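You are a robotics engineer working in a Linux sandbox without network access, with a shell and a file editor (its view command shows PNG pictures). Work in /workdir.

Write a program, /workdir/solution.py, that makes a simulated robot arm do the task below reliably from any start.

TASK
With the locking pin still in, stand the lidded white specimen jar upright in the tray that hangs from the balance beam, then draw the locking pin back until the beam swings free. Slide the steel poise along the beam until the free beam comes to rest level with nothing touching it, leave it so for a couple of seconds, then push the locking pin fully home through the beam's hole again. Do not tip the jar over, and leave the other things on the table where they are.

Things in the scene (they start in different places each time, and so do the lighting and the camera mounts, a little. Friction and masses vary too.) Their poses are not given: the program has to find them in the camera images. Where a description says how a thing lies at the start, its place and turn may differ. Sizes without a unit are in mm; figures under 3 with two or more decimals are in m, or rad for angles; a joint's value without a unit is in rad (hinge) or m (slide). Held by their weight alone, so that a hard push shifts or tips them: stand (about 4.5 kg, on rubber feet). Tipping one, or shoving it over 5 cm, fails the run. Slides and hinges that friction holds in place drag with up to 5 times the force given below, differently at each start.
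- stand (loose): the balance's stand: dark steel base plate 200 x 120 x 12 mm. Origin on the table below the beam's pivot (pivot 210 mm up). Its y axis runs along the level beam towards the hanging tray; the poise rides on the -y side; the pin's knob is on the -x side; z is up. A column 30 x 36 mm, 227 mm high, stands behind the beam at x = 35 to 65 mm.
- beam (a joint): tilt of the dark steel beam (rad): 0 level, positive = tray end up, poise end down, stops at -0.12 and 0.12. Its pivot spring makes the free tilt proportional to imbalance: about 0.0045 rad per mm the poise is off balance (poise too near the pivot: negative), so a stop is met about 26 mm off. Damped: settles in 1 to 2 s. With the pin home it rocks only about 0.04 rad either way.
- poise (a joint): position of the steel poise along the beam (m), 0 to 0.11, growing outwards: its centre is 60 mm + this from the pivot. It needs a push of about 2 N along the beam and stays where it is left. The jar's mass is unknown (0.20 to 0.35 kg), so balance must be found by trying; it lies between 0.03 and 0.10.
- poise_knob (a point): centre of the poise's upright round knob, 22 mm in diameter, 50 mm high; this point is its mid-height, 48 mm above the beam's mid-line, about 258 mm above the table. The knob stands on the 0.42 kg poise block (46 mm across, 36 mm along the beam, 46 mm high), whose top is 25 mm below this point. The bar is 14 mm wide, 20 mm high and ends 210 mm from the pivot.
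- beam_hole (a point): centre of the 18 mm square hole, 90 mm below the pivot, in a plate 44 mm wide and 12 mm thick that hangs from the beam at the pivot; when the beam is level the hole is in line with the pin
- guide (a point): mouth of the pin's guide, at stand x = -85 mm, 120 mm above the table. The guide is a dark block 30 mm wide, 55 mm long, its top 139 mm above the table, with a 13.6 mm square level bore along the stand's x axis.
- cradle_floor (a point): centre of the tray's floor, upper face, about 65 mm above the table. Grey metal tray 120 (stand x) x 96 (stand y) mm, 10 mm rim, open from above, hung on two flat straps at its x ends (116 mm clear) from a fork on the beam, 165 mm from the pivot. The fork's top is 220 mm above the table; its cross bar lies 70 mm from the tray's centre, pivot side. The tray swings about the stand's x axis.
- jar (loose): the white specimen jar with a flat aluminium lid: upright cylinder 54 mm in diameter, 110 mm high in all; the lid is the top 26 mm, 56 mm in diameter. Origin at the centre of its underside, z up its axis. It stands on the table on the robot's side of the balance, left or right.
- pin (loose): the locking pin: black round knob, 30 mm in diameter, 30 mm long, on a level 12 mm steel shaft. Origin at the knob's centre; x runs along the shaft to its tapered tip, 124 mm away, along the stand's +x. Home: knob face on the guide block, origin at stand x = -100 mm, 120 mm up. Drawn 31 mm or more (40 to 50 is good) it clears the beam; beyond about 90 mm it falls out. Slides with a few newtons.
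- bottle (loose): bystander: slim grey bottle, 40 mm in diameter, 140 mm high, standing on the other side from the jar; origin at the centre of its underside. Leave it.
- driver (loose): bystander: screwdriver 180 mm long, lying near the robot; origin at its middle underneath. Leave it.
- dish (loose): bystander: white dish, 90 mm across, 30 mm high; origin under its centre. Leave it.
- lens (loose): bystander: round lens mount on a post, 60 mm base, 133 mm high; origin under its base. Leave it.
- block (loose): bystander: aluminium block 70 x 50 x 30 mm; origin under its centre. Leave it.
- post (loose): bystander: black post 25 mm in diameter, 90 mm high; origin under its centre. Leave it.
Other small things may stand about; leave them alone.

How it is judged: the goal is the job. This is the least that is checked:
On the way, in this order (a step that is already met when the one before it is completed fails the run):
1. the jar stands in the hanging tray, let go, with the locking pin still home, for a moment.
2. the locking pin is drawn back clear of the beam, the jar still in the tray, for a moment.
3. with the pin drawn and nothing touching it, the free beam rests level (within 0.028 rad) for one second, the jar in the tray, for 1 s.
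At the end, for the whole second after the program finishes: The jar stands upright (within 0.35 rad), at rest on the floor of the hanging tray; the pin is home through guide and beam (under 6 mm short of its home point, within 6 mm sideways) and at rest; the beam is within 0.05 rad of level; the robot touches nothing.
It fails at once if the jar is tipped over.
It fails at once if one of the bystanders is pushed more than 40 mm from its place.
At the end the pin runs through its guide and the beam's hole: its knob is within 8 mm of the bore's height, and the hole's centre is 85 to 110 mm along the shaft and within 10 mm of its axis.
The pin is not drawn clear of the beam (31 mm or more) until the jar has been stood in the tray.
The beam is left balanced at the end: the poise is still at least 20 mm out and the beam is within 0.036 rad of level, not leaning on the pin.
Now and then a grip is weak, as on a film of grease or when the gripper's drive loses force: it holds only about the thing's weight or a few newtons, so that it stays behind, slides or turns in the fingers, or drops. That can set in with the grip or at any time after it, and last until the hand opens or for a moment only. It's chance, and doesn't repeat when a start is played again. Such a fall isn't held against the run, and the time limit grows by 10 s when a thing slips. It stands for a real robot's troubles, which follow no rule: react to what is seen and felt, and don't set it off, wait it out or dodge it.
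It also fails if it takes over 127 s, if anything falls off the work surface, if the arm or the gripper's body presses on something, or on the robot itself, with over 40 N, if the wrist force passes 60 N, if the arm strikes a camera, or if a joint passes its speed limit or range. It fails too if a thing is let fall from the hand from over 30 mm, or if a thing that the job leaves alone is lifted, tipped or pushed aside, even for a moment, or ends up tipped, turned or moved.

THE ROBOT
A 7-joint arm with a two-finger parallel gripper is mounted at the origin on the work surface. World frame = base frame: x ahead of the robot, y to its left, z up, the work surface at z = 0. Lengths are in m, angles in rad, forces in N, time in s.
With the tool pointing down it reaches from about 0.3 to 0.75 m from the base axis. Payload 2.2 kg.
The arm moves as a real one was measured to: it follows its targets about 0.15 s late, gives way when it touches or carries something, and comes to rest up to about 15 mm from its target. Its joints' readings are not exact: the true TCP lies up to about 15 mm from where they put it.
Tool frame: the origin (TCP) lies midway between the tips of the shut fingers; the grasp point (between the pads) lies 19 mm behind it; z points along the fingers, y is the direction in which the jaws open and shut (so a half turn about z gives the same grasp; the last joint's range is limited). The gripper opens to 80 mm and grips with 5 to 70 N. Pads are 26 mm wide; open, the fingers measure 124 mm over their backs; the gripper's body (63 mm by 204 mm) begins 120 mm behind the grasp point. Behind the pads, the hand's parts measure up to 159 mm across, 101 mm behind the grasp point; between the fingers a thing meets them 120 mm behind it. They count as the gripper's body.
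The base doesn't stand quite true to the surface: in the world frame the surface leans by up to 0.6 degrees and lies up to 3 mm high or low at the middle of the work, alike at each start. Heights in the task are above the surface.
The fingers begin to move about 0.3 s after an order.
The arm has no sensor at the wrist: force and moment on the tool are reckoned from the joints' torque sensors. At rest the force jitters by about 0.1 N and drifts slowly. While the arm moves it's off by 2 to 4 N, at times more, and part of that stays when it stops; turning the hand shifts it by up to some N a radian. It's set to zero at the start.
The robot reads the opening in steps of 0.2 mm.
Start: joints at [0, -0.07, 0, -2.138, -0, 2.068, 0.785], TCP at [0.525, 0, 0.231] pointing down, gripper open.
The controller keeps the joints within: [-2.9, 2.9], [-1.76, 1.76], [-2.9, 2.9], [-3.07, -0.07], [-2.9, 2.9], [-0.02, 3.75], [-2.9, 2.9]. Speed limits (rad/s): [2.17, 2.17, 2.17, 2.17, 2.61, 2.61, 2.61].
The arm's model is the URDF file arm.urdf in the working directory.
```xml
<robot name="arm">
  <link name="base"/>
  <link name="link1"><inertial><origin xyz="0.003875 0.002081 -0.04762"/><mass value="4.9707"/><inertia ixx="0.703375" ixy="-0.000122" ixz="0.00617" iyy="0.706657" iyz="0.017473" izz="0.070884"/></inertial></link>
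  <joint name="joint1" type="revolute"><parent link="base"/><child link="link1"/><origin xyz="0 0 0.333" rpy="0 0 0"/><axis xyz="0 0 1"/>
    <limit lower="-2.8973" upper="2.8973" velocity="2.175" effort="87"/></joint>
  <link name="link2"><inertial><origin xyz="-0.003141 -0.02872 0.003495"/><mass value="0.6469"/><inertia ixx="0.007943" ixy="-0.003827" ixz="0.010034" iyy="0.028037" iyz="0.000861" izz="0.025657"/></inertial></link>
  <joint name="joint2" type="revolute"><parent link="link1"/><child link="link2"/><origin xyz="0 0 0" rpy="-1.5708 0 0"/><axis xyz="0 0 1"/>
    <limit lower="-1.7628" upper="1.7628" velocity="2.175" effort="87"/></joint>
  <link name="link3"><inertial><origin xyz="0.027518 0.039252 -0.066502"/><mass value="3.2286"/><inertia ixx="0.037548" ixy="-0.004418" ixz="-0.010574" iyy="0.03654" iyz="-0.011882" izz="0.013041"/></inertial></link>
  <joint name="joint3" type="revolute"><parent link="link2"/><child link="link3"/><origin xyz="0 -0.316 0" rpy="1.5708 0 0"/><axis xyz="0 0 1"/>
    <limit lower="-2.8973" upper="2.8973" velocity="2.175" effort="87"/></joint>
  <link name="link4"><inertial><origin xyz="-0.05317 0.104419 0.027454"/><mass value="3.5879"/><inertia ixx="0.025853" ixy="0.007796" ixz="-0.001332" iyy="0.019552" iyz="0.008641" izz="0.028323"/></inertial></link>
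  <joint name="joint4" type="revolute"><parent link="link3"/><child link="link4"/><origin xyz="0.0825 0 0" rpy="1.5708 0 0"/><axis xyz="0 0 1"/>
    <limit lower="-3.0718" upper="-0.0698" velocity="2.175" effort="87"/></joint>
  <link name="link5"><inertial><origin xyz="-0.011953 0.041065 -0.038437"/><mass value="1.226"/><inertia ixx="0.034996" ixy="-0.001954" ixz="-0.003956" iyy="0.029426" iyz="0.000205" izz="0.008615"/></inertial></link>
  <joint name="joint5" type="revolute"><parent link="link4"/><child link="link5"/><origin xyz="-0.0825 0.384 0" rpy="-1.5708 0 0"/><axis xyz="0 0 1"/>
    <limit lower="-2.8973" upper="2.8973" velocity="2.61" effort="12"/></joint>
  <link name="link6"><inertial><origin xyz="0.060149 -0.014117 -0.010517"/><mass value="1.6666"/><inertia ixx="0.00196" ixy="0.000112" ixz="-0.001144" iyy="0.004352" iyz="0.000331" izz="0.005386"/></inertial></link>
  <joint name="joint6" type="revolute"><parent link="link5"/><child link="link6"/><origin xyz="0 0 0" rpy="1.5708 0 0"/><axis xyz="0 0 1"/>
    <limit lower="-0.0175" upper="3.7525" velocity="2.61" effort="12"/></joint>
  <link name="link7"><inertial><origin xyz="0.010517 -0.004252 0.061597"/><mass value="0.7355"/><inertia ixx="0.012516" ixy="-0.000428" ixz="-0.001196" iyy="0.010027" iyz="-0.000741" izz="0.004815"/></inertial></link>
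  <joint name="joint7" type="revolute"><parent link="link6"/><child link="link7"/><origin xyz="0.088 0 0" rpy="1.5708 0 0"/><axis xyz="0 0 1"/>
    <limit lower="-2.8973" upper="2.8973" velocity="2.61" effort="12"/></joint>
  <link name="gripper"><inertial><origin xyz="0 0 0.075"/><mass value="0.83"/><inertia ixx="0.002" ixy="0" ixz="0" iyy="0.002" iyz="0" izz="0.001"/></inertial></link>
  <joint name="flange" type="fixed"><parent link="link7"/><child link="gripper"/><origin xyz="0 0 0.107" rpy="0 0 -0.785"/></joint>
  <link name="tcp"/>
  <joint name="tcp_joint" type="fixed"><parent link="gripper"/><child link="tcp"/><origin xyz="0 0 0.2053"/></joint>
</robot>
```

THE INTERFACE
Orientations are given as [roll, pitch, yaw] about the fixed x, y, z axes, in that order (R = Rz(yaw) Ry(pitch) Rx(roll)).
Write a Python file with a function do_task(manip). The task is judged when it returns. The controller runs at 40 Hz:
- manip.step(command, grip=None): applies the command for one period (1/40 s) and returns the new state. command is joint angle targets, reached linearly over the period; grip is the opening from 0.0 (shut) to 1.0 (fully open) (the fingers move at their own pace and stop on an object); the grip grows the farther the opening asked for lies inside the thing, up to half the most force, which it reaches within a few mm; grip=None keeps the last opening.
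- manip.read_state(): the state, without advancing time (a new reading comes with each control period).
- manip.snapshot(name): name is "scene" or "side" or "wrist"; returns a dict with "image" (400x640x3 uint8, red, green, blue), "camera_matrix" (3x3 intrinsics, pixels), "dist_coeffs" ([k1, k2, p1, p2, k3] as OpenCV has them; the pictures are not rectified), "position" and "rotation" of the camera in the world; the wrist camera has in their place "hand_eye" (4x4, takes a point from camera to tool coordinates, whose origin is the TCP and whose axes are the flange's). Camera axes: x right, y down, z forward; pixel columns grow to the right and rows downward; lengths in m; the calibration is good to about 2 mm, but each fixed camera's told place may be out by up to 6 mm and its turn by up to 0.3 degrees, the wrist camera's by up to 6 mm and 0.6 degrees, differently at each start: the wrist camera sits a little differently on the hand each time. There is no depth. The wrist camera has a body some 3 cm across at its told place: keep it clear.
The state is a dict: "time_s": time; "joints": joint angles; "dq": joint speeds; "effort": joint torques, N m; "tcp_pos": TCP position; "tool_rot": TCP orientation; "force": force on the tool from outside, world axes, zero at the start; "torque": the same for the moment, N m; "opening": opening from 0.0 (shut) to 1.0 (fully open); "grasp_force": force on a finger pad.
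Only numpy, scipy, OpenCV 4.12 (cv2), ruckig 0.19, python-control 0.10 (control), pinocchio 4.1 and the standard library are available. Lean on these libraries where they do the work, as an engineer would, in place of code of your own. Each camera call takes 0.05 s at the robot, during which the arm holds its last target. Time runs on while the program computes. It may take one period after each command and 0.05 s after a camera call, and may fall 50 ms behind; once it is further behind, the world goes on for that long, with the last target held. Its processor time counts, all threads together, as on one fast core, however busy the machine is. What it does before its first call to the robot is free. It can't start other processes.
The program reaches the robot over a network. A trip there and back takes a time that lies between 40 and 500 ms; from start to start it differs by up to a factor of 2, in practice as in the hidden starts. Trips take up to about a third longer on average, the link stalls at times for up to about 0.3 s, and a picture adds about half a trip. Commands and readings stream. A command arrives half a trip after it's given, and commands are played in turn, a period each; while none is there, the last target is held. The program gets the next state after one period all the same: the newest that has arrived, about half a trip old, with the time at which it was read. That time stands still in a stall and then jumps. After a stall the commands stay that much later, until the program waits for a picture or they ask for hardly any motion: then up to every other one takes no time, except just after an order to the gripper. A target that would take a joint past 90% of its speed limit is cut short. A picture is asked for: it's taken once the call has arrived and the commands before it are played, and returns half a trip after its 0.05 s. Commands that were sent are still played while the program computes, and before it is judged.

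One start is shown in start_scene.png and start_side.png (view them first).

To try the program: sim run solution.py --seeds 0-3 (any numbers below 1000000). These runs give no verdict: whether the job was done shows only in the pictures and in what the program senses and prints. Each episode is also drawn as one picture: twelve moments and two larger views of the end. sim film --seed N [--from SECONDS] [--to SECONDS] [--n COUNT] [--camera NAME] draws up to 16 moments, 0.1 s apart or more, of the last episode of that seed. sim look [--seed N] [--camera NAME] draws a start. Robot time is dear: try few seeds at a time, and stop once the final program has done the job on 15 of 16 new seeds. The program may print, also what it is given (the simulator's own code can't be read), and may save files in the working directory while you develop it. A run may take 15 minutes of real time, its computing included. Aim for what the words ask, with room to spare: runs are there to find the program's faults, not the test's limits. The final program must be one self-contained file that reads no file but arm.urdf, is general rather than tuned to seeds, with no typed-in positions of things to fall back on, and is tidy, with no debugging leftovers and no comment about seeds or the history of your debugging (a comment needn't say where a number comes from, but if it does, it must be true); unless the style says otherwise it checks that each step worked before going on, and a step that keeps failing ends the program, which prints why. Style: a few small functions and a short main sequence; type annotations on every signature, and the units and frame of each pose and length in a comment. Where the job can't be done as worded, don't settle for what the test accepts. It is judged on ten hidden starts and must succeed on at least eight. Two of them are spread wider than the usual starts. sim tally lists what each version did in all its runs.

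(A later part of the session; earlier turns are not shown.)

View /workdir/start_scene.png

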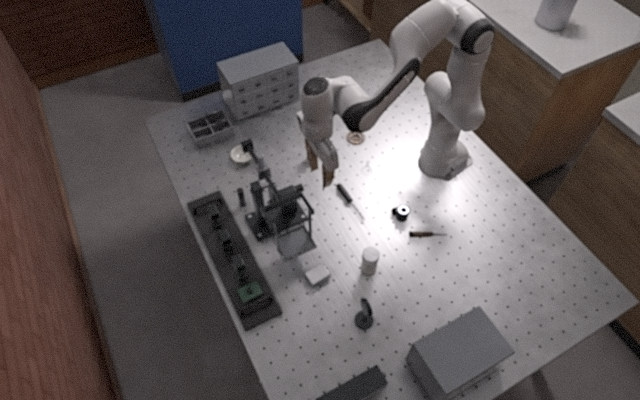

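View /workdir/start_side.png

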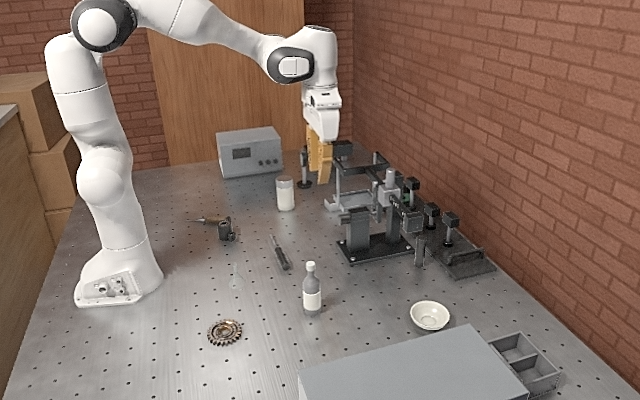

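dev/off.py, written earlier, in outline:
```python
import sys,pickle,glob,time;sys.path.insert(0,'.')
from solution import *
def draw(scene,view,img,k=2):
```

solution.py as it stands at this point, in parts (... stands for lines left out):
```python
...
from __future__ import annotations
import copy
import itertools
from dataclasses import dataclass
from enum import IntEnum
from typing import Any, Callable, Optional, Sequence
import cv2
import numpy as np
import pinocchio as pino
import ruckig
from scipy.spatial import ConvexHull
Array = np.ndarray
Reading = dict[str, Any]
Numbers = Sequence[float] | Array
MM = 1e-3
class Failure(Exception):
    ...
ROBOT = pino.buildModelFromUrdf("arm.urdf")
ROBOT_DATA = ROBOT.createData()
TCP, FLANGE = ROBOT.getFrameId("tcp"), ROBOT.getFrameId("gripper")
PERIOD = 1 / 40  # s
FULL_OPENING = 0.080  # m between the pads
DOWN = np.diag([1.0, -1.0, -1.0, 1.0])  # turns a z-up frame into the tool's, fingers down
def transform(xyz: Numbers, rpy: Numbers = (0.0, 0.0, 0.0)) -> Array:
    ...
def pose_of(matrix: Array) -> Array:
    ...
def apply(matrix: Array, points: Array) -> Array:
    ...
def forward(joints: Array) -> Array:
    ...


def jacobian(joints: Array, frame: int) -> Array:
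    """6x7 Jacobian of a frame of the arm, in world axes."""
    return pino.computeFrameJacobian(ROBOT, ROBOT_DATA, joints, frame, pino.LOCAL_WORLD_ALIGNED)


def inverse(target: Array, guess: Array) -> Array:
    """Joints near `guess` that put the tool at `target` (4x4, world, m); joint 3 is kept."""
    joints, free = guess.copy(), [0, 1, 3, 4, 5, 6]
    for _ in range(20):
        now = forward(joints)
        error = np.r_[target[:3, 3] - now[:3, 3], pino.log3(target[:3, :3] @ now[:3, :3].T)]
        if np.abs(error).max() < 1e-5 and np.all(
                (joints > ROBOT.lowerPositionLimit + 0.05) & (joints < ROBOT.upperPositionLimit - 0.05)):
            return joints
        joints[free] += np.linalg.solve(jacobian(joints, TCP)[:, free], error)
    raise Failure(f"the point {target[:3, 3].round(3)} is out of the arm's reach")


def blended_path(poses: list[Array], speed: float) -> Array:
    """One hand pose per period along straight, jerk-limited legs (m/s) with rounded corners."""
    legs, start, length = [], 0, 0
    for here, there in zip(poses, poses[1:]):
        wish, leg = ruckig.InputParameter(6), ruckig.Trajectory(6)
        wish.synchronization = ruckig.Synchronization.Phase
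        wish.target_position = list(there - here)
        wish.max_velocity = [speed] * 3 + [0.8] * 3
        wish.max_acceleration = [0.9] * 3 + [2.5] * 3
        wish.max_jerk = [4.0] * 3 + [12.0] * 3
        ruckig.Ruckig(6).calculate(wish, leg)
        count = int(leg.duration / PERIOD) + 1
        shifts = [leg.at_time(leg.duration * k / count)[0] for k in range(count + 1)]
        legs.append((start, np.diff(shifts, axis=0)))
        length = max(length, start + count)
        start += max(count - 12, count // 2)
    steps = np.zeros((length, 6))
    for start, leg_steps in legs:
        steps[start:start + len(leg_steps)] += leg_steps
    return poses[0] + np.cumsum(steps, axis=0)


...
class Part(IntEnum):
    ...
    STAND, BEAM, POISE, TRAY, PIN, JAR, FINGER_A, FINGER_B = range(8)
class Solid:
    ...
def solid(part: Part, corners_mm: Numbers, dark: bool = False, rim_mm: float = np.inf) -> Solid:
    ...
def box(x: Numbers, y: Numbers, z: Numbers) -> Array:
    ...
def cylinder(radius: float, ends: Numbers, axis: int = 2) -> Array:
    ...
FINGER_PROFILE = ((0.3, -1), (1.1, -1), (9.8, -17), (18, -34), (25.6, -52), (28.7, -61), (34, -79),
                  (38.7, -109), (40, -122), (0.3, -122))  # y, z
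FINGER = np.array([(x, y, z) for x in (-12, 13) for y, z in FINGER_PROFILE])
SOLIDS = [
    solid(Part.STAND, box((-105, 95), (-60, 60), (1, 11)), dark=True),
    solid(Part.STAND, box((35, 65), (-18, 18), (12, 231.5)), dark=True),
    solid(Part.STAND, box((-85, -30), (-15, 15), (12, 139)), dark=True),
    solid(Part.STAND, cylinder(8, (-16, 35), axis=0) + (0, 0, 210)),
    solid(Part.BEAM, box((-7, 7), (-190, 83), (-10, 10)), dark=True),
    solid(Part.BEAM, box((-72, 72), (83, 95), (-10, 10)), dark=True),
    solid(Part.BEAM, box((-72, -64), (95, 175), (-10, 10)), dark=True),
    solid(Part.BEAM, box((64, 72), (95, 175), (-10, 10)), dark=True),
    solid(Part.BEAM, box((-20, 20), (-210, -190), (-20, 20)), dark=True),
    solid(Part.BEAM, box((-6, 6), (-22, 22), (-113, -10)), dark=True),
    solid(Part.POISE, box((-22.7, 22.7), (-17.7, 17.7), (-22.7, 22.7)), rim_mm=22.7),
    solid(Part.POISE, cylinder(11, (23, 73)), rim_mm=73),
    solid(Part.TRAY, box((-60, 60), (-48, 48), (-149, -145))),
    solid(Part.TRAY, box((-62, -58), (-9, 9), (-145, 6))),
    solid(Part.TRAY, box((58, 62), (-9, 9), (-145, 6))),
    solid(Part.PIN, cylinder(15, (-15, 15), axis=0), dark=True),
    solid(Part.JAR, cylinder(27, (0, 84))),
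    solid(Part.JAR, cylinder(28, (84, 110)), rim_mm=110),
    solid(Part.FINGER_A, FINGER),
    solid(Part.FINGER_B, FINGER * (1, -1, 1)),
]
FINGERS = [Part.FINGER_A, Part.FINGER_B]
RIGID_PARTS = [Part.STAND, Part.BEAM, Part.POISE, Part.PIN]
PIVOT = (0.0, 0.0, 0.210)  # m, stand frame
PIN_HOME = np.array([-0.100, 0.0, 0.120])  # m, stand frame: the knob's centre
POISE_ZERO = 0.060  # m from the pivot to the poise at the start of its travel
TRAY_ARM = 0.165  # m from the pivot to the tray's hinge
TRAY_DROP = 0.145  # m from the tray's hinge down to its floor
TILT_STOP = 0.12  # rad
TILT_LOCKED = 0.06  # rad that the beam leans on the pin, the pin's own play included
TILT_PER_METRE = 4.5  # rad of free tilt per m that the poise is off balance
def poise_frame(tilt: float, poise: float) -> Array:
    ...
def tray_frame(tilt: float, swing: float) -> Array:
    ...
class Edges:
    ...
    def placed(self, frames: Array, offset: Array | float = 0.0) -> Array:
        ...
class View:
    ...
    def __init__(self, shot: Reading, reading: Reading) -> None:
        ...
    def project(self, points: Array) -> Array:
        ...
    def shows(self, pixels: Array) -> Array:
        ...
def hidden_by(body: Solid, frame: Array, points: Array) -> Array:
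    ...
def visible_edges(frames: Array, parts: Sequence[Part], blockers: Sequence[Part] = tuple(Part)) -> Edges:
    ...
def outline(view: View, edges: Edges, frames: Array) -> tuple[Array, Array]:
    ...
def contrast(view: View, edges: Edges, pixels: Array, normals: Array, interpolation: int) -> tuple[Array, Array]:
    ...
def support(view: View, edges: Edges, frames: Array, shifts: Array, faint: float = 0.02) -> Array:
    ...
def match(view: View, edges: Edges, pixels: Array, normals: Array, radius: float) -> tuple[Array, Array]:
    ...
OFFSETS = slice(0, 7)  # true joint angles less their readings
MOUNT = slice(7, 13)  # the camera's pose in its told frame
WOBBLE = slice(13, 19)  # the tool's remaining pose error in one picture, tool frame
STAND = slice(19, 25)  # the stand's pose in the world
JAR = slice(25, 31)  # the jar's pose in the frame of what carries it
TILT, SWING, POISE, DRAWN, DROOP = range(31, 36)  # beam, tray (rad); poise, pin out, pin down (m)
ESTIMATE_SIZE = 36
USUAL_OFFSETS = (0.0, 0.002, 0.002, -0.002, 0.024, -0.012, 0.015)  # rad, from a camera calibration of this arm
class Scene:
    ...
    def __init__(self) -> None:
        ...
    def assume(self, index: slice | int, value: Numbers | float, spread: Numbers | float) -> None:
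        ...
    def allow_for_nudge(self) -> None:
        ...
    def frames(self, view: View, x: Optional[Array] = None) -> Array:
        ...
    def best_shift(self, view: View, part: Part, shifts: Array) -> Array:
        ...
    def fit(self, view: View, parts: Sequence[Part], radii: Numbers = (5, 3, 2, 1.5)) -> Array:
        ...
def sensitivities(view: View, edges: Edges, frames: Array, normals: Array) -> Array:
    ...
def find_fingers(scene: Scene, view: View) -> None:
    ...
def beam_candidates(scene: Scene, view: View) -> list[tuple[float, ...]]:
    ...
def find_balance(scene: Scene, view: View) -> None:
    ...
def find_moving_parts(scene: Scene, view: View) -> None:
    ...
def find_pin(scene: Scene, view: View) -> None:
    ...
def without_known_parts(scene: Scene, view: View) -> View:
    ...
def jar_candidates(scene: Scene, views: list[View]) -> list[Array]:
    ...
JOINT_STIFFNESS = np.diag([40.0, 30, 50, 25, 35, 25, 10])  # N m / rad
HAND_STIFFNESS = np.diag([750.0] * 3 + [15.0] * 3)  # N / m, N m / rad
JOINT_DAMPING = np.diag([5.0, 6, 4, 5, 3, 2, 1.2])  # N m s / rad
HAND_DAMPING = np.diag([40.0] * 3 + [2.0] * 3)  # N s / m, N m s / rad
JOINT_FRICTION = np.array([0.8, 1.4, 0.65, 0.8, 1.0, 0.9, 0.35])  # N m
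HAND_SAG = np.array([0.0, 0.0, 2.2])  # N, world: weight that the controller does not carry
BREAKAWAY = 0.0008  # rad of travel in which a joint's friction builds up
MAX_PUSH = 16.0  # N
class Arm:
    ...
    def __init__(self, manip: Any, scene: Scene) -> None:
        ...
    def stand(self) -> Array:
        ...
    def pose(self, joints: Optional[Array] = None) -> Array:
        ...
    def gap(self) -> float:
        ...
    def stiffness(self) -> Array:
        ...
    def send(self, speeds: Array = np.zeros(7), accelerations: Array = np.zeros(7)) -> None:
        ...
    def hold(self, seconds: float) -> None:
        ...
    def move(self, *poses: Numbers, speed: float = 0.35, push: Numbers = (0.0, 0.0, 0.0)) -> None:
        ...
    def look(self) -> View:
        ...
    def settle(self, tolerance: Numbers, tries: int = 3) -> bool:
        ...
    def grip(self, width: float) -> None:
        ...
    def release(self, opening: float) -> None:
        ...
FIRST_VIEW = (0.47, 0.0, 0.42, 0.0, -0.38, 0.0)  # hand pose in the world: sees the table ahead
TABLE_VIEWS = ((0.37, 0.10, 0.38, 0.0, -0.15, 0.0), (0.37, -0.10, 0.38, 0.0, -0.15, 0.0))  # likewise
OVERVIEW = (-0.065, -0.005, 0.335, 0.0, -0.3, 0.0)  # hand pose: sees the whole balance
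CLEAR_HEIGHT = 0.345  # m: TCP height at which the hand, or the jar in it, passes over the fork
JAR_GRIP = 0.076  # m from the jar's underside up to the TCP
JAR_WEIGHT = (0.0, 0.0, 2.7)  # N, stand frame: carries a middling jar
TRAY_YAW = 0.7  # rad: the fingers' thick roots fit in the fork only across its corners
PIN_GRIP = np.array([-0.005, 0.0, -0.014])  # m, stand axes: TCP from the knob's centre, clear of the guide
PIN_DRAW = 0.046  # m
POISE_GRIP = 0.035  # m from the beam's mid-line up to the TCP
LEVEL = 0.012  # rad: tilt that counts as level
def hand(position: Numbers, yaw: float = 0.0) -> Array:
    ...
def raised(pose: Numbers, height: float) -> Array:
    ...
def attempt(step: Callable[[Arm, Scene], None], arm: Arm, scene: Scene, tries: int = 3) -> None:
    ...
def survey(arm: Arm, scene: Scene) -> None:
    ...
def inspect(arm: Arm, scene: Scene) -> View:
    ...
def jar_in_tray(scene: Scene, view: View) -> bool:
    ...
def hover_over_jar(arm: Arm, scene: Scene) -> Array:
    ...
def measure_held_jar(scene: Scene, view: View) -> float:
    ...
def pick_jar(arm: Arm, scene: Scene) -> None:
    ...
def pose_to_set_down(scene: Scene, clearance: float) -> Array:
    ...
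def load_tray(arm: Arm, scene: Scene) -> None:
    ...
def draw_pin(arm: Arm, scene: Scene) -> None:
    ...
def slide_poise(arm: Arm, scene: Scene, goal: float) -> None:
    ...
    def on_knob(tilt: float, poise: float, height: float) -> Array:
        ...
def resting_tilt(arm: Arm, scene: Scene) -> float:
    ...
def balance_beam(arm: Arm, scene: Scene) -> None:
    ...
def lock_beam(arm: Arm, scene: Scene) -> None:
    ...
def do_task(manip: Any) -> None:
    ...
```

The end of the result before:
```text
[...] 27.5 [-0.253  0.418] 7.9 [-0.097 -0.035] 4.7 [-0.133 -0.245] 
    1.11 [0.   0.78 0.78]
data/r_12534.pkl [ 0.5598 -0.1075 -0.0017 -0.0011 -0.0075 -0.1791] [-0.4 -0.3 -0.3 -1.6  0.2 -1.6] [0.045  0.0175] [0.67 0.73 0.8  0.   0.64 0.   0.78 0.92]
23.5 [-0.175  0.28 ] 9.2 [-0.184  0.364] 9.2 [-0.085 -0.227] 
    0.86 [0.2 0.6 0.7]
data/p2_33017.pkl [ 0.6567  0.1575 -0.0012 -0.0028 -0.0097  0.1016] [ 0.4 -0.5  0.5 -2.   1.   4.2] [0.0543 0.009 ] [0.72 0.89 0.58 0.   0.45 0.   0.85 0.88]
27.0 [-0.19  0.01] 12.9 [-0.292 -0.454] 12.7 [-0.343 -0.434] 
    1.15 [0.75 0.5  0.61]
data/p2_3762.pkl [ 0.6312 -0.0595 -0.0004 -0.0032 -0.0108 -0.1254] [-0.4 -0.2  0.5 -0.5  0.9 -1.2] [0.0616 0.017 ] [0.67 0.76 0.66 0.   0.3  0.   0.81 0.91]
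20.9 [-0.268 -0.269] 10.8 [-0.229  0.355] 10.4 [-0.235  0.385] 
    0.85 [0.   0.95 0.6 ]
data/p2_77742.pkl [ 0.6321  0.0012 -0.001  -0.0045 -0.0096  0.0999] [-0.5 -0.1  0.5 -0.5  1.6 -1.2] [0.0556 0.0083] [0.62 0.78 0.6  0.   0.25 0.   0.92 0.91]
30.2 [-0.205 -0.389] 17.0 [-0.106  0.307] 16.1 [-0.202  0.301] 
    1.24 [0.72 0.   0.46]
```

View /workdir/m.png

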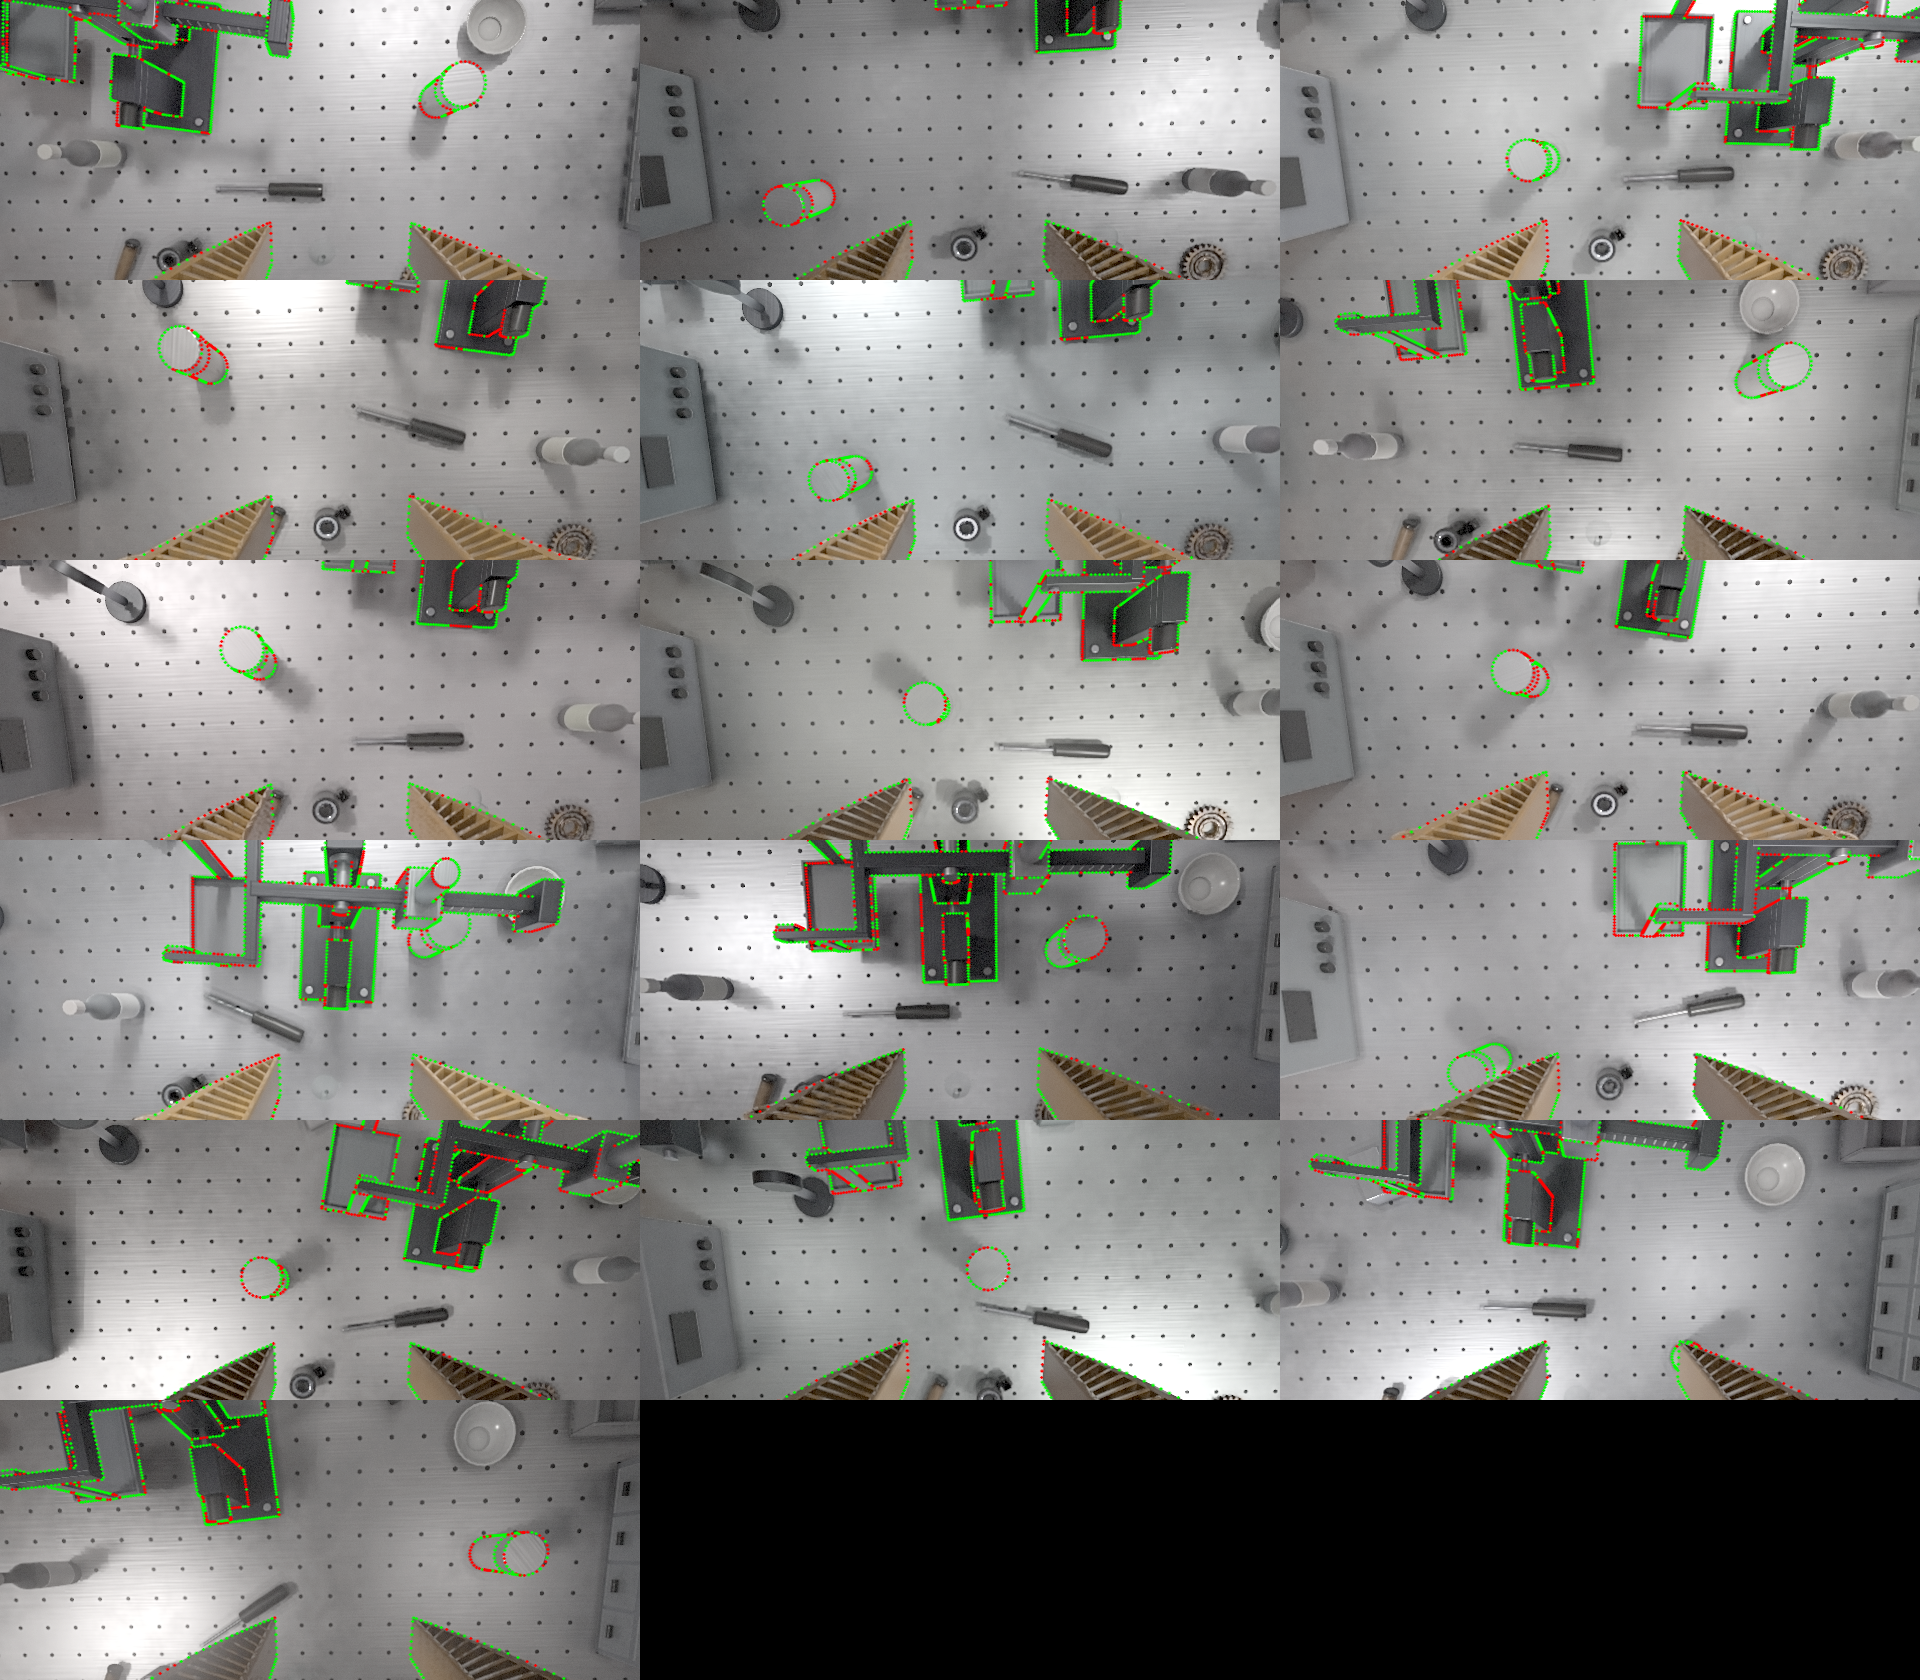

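```bash
cd /workdir; cat > dev/pl.py <<'E'
from off import *
import matplotlib;matplotlib.use('Agg');import matplotlib.pyplot as plt
log,sh,fits=pickle.load(open(sys.argv[1],'rb'));t0,t1=float(sys.argv[2]),float(sys.argv[3]);x=fits[-1][2];S=transform(x[STAND][:3],x[STAND][3:])
L=[l for l in log if t0<l[1]['time_s']<t1];t=[l[1]['time_s'] for l in L]
P=lambda q:pose_of(np.linalg.solve(S,forward(q+x[OFFSETS])@DOWN))*1000
A=np.array([P(l[1]['joints']) for l in L]);C=np.array([P(l[0]) for l in L])
f,a=plt.subplots(6,1,figsize=(16,13),sharex=True)
for k in range(4):a[k].plot(t,A[:,k],'.-');a[k].plot(t,C[:,k]);a[k].grid()
a[4].plot(t,np.array([l[1]['force'] for l in L])@S[:3,:3]);a[4].grid();a[5].plot(t,[l[1]['opening']*80 for l in L]);a[5].plot(t,[l[1]['grasp_force'] for l in L]);a[5].grid()
plt.tight_layout();plt.savefig('m.png',dpi=90)
E
python dev/pl.py data/r_12534.pkl 33 53
```

View /workdir/m.png

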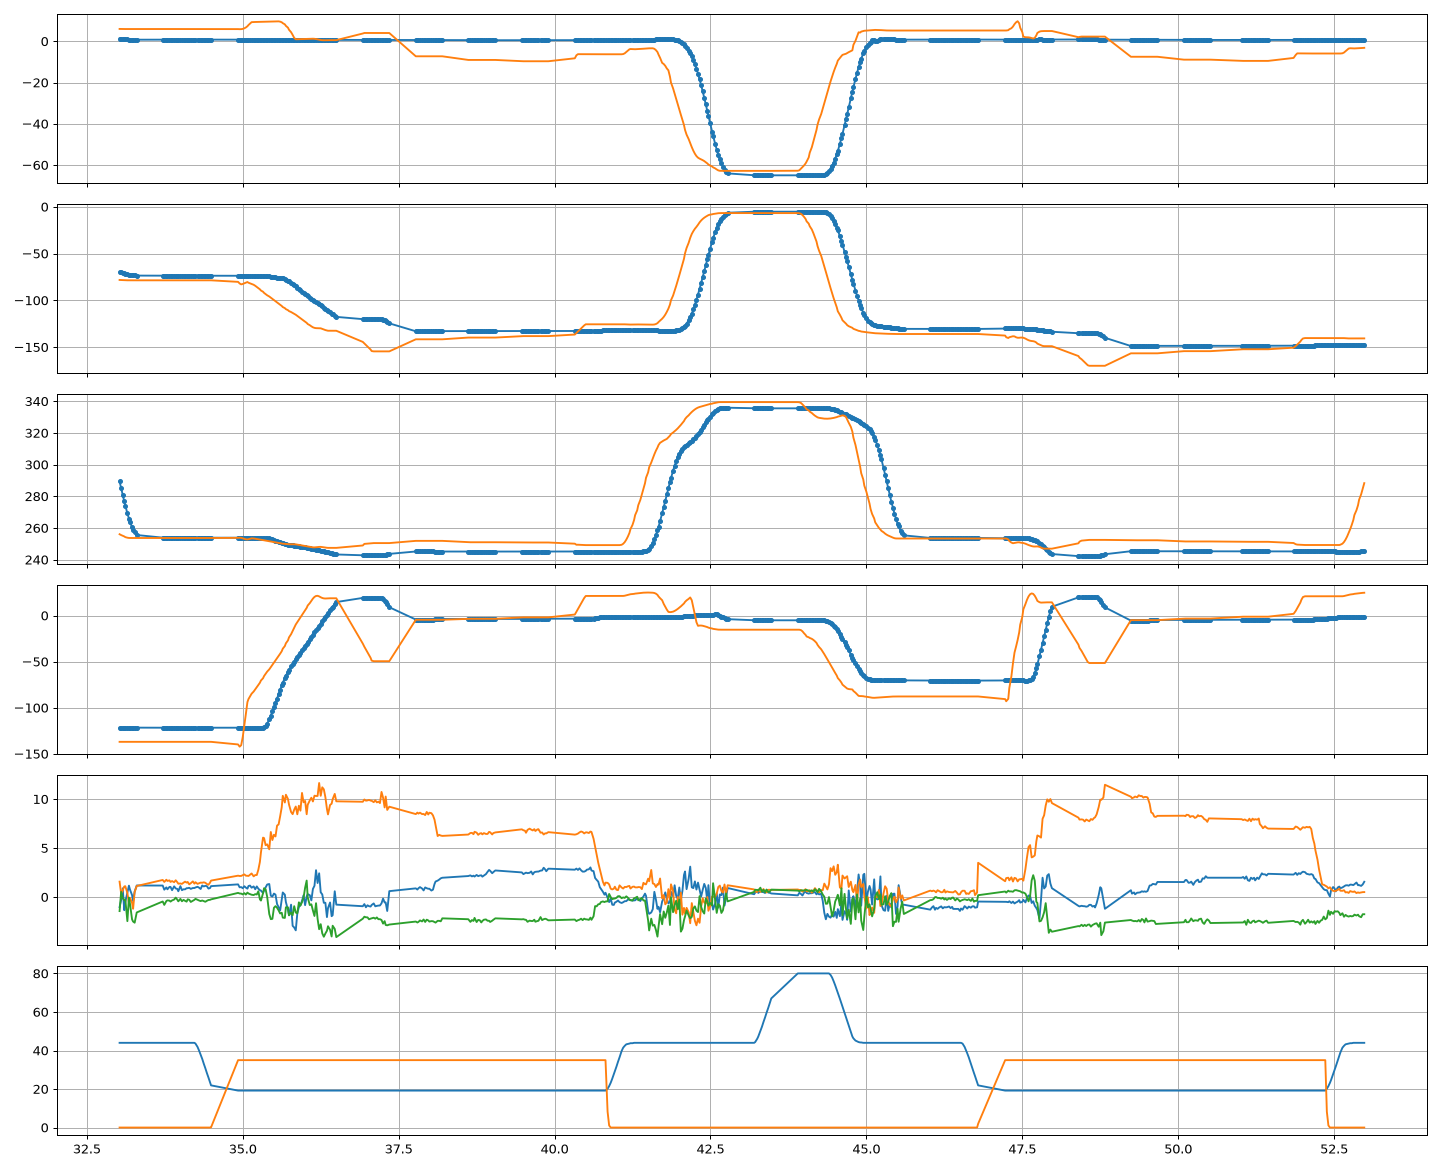

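```bash
cd /workdir; python - <<'E'
s=open('solution.py').read()
def rep(a,b,new):
    global s
    i=s.index(a);j=s.index(b,i);s=s[:i]+new+s[j:]
def sub(a,b):
    global s
    assert s.count(a)==1,(a,s.count(a));s=s.replace(a,b)
rep('def inverse','def blended_path','''def inverse(target: Array, guess: Array) -> Array:
    """Joints near `guess` that put the tool at `target` (4x4, world, m).

    The spare joint is used, a little per call, to keep joints 3 and 5 near zero.
    """
    joints, weights = guess.copy(), np.array([0, 0, 1.0, 0, 0.3, 0, 0])
    spare = np.linalg.svd(jacobian(joints, TCP))[2][-1]
    joints -= spare * np.clip(0.15 * (spare * weights) @ joints / ((spare * weights) @ spare), -0.01, 0.01)
    for _ in range(30):
        now = forward(joints)
        error = np.r_[target[:3, 3] - now[:3, 3], pino.log3(target[:3, :3] @ now[:3, :3].T)]
        if np.abs(error).max() < 1e-5:
            if np.all((joints > ROBOT.lowerPositionLimit + 0.06) & (joints < ROBOT.upperPositionLimit - 0.06)):
                return joints
            break
        joints += np.linalg.lstsq(jacobian(joints, TCP), error)[0]
    raise Failure(f"the point {target[:3, 3].round(3)} is out of the arm's reach")


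''')
open('solution.py','w').write(s)
E
cat > dev/ik_t.py <<'E'
from off import *
q0=np.array([0,-0.07,0,-2.138,0,2.068,0.785])
def run(poses,q):
    P=[q]
    for p in blended_path([pose_of(forward(q)@DOWN),*map(np.array,poses)],.35): P.append(inverse(transform(p[:3],p[3:])@DOWN,P[-1]))
    return np.array(P)
for (x,y) in((.5,-.27),(.45,-.18),(.56,-.3),(.45,.25),(.42,.15)):
  for pitch in(-.55,-.85):
    for yaw in(-.8,-.4,0,.4,.8):
        g=np.array([x,y,.08,0,pitch,yaw]);pre=pose_of(transform(g[:3],g[3:])@transform((0,0,.1)))
        try:
            P=run([raised(pre,.345),pre,g,g-[.1*np.cos(yaw),.1*np.sin(yaw),0,0,0,0]],q0);print(x,y,pitch,yaw,P[-1].round(2),np.abs(np.diff(P,axis=0)).max().round(3)*40,np.abs(np.diff(P,2,axis=0)).max().round(4)*1600)
        except Failure as e:print(x,y,pitch,yaw,e)
E
python dev/ik_t.py
```

```text
0.5 -0.27 -0.55 -0.8 [-0.53 -0.09  0.01 -2.71 -1.67  3.    2.7 ] 2.0 7.359999999999999
0.5 -0.27 -0.55 -0.4 [ 0.25 -0.04 -0.61 -2.59  2.32  3.19 -1.52] 9.08 175.2
0.5 -0.27 -0.55 0 [-0.59 -0.07 -0.02 -2.69  1.39  2.83 -1.14] 1.24 4.32
0.5 -0.27 -0.55 0.4 [-0.85  0.08  0.02 -2.48  0.98  2.51 -1.28] 1.7999999999999998 4.4799999999999995
0.5 -0.27 -0.55 0.8 [-0.96  0.29  0.05 -2.15  0.69  2.23 -1.41] 1.96 5.6000000000000005
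0.5 -0.27 -0.85 -0.8 the point [ 0.466 -0.235  0.123] is out of the arm's reach
0.5 -0.27 -0.85 -0.4 the point [ 0.431 -0.241  0.27 ] is out of the arm's reach
0.5 -0.27 -0.85 0 [ 0.69 -1.01 -1.59 -2.86  0.8   3.49 -1.21] 1.8399999999999999 21.44
0.5 -0.27 -0.85 0.4 [-0.67  0.17 -0.34 -2.46  1.33  2.21 -1.69] 1.7599999999999998 5.12
0.5 -0.27 -0.85 0.8 [-0.97  0.43 -0.08 -2.05  0.93  1.95 -1.66] 2.2800000000000002 7.5200000000000005
0.45 -0.18 -0.55 -0.8 [-0.74 -0.36  0.45 -2.97 -1.4   3.03  2.69] 2.96 18.4
0.45 -0.18 -0.55 -0.4 the point [ 0.402 -0.16   0.217] is out of the arm's reach
0.45 -0.18 -0.55 0 [ 0.24 -0.43 -0.69 -2.98  1.39  3.17 -1.08] 3.6799999999999997 26.240000000000002
0.45 -0.18 -0.55 0.4 [-0.56 -0.18 -0.19 -2.79  1.06  2.6  -1.3 ] 1.6800000000000002 6.08
0.45 -0.18 -0.55 0.8 [-0.85  0.04 -0.01 -2.5   0.79  2.32 -1.48] 1.7599999999999998 4.8
0.45 -0.18 -0.85 -0.8 the point [ 0.398 -0.126  0.307] is out of the arm's reach
0.45 -0.18 -0.85 -0.4 the point [ 0.397 -0.134  0.332] is out of the arm's reach
0.45 -0.18 -0.85 0 the point [ 0.375 -0.18   0.328] is out of the arm's reach
0.45 -0.18 -0.85 0.4 [ 0.01 -0.13 -0.99 -2.78  1.31  2.39 -1.75] 1.88 9.120000000000001
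0.45 -0.18 -0.85 0.8 [-0.64  0.21 -0.39 -2.4   1.03  2.   -1.79] 1.96 4.96
0.56 -0.3 -0.55 -0.8 [-0.47  0.07 -0.04 -2.53 -1.52  2.99  2.55] 1.04 4.0
0.56 -0.3 -0.55 -0.4 [-1.63  0.18  1.2  -2.74  0.51  3.39  0.17] 2.3200000000000003 10.24
0.56 -0.3 -0.55 0 [-0.63  0.09  0.04 -2.5   1.3   2.83 -1.03] 1.12 3.36
0.56 -0.3 -0.55 0.4 [-0.86  0.22  0.07 -2.28  0.93  2.51 -1.17] 1.6800000000000002 4.4799999999999995
0.56 -0.3 -0.55 0.8 [-0.94  0.44  0.08 -1.93  0.65  2.2  -1.31] 1.92 5.28
0.56 -0.3 -0.85 -0.8 the point [ 0.508 -0.246  0.163] is out of the arm's reach
0.56 -0.3 -0.85 -0.4 the point [ 0.491 -0.271  0.168] is out of the arm's reach
0.56 -0.3 -0.85 0 [-0.34  0.11 -0.4  -2.55  1.92  2.54 -1.71] 2.2 7.359999999999999
0.56 -0.3 -0.85 0.4 [-0.91  0.29 -0.02 -2.28  1.3   2.28 -1.59] 1.96 5.76
0.56 -0.3 -0.85 0.8 [-1.08  0.56  0.11 -1.84  0.86  1.99 -1.53] 2.3200000000000003 6.5600000000000005
0.45 0.25 -0.55 -0.8 the point [0.414 0.287 0.179] is out of the arm's reach
0.45 0.25 -0.55 -0.4 the point [0.411 0.266 0.08 ] is out of the arm's reach
0.45 0.25 -0.55 0 [ 0.42 -0.22  0.25 -2.85 -1.36  2.86  2.74] 2.08 8.0
0.45 0.25 -0.55 0.4 the point [0.392 0.225 0.08 ] is out of the arm's reach
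0.45 0.25 -0.55 0.8 [ 1.42 -0.32 -0.9  -2.77  2.    3.23 -1.56] 4.92 72.64
0.45 0.25 -0.85 -0.8 the point [0.398 0.304 0.331] is out of the arm's reach
0.45 0.25 -0.85 -0.4 the point [0.381 0.279 0.184] is out of the arm's reach
0.45 0.25 -0.85 0 the point [0.375 0.25  0.205] is out of the arm's reach
0.45 0.25 -0.85 0.4 the point [0.385 0.215 0.342] is out of the arm's reach
0.45 0.25 -0.85 0.8 the point [0.398 0.196 0.318] is out of the arm's reach
0.42 0.15 -0.55 -0.8 the point [0.404 0.167 0.118] is out of the arm's reach
0.42 0.15 -0.55 -0.4 [ 0.42 -0.33  0.33 -2.94 -0.98  2.66  2.81] 1.6400000000000001 8.799999999999999
0.42 0.15 -0.55 0 the point [0.368 0.15  0.232] is out of the arm's reach
0.42 0.15 -0.55 0.4 the point [0.372 0.13  0.263] is out of the arm's reach
0.42 0.15 -0.55 0.8 the point [0.384 0.113 0.204] is out of the arm's reach
0.42 0.15 -0.85 -0.8 the point [0.368 0.204 0.229] is out of the arm's reach
0.42 0.15 -0.85 -0.4 the point [0.367 0.172 0.13 ] is out of the arm's reach
0.42 0.15 -0.85 0 the point [0.365 0.133 0.332] is out of the arm's reach
0.42 0.15 -0.85 0.4 the point [0.381 0.1   0.325] is out of the arm's reach
0.42 0.15 -0.85 0.8 the point [0.368 0.096 0.331] is out of the arm's reach
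```

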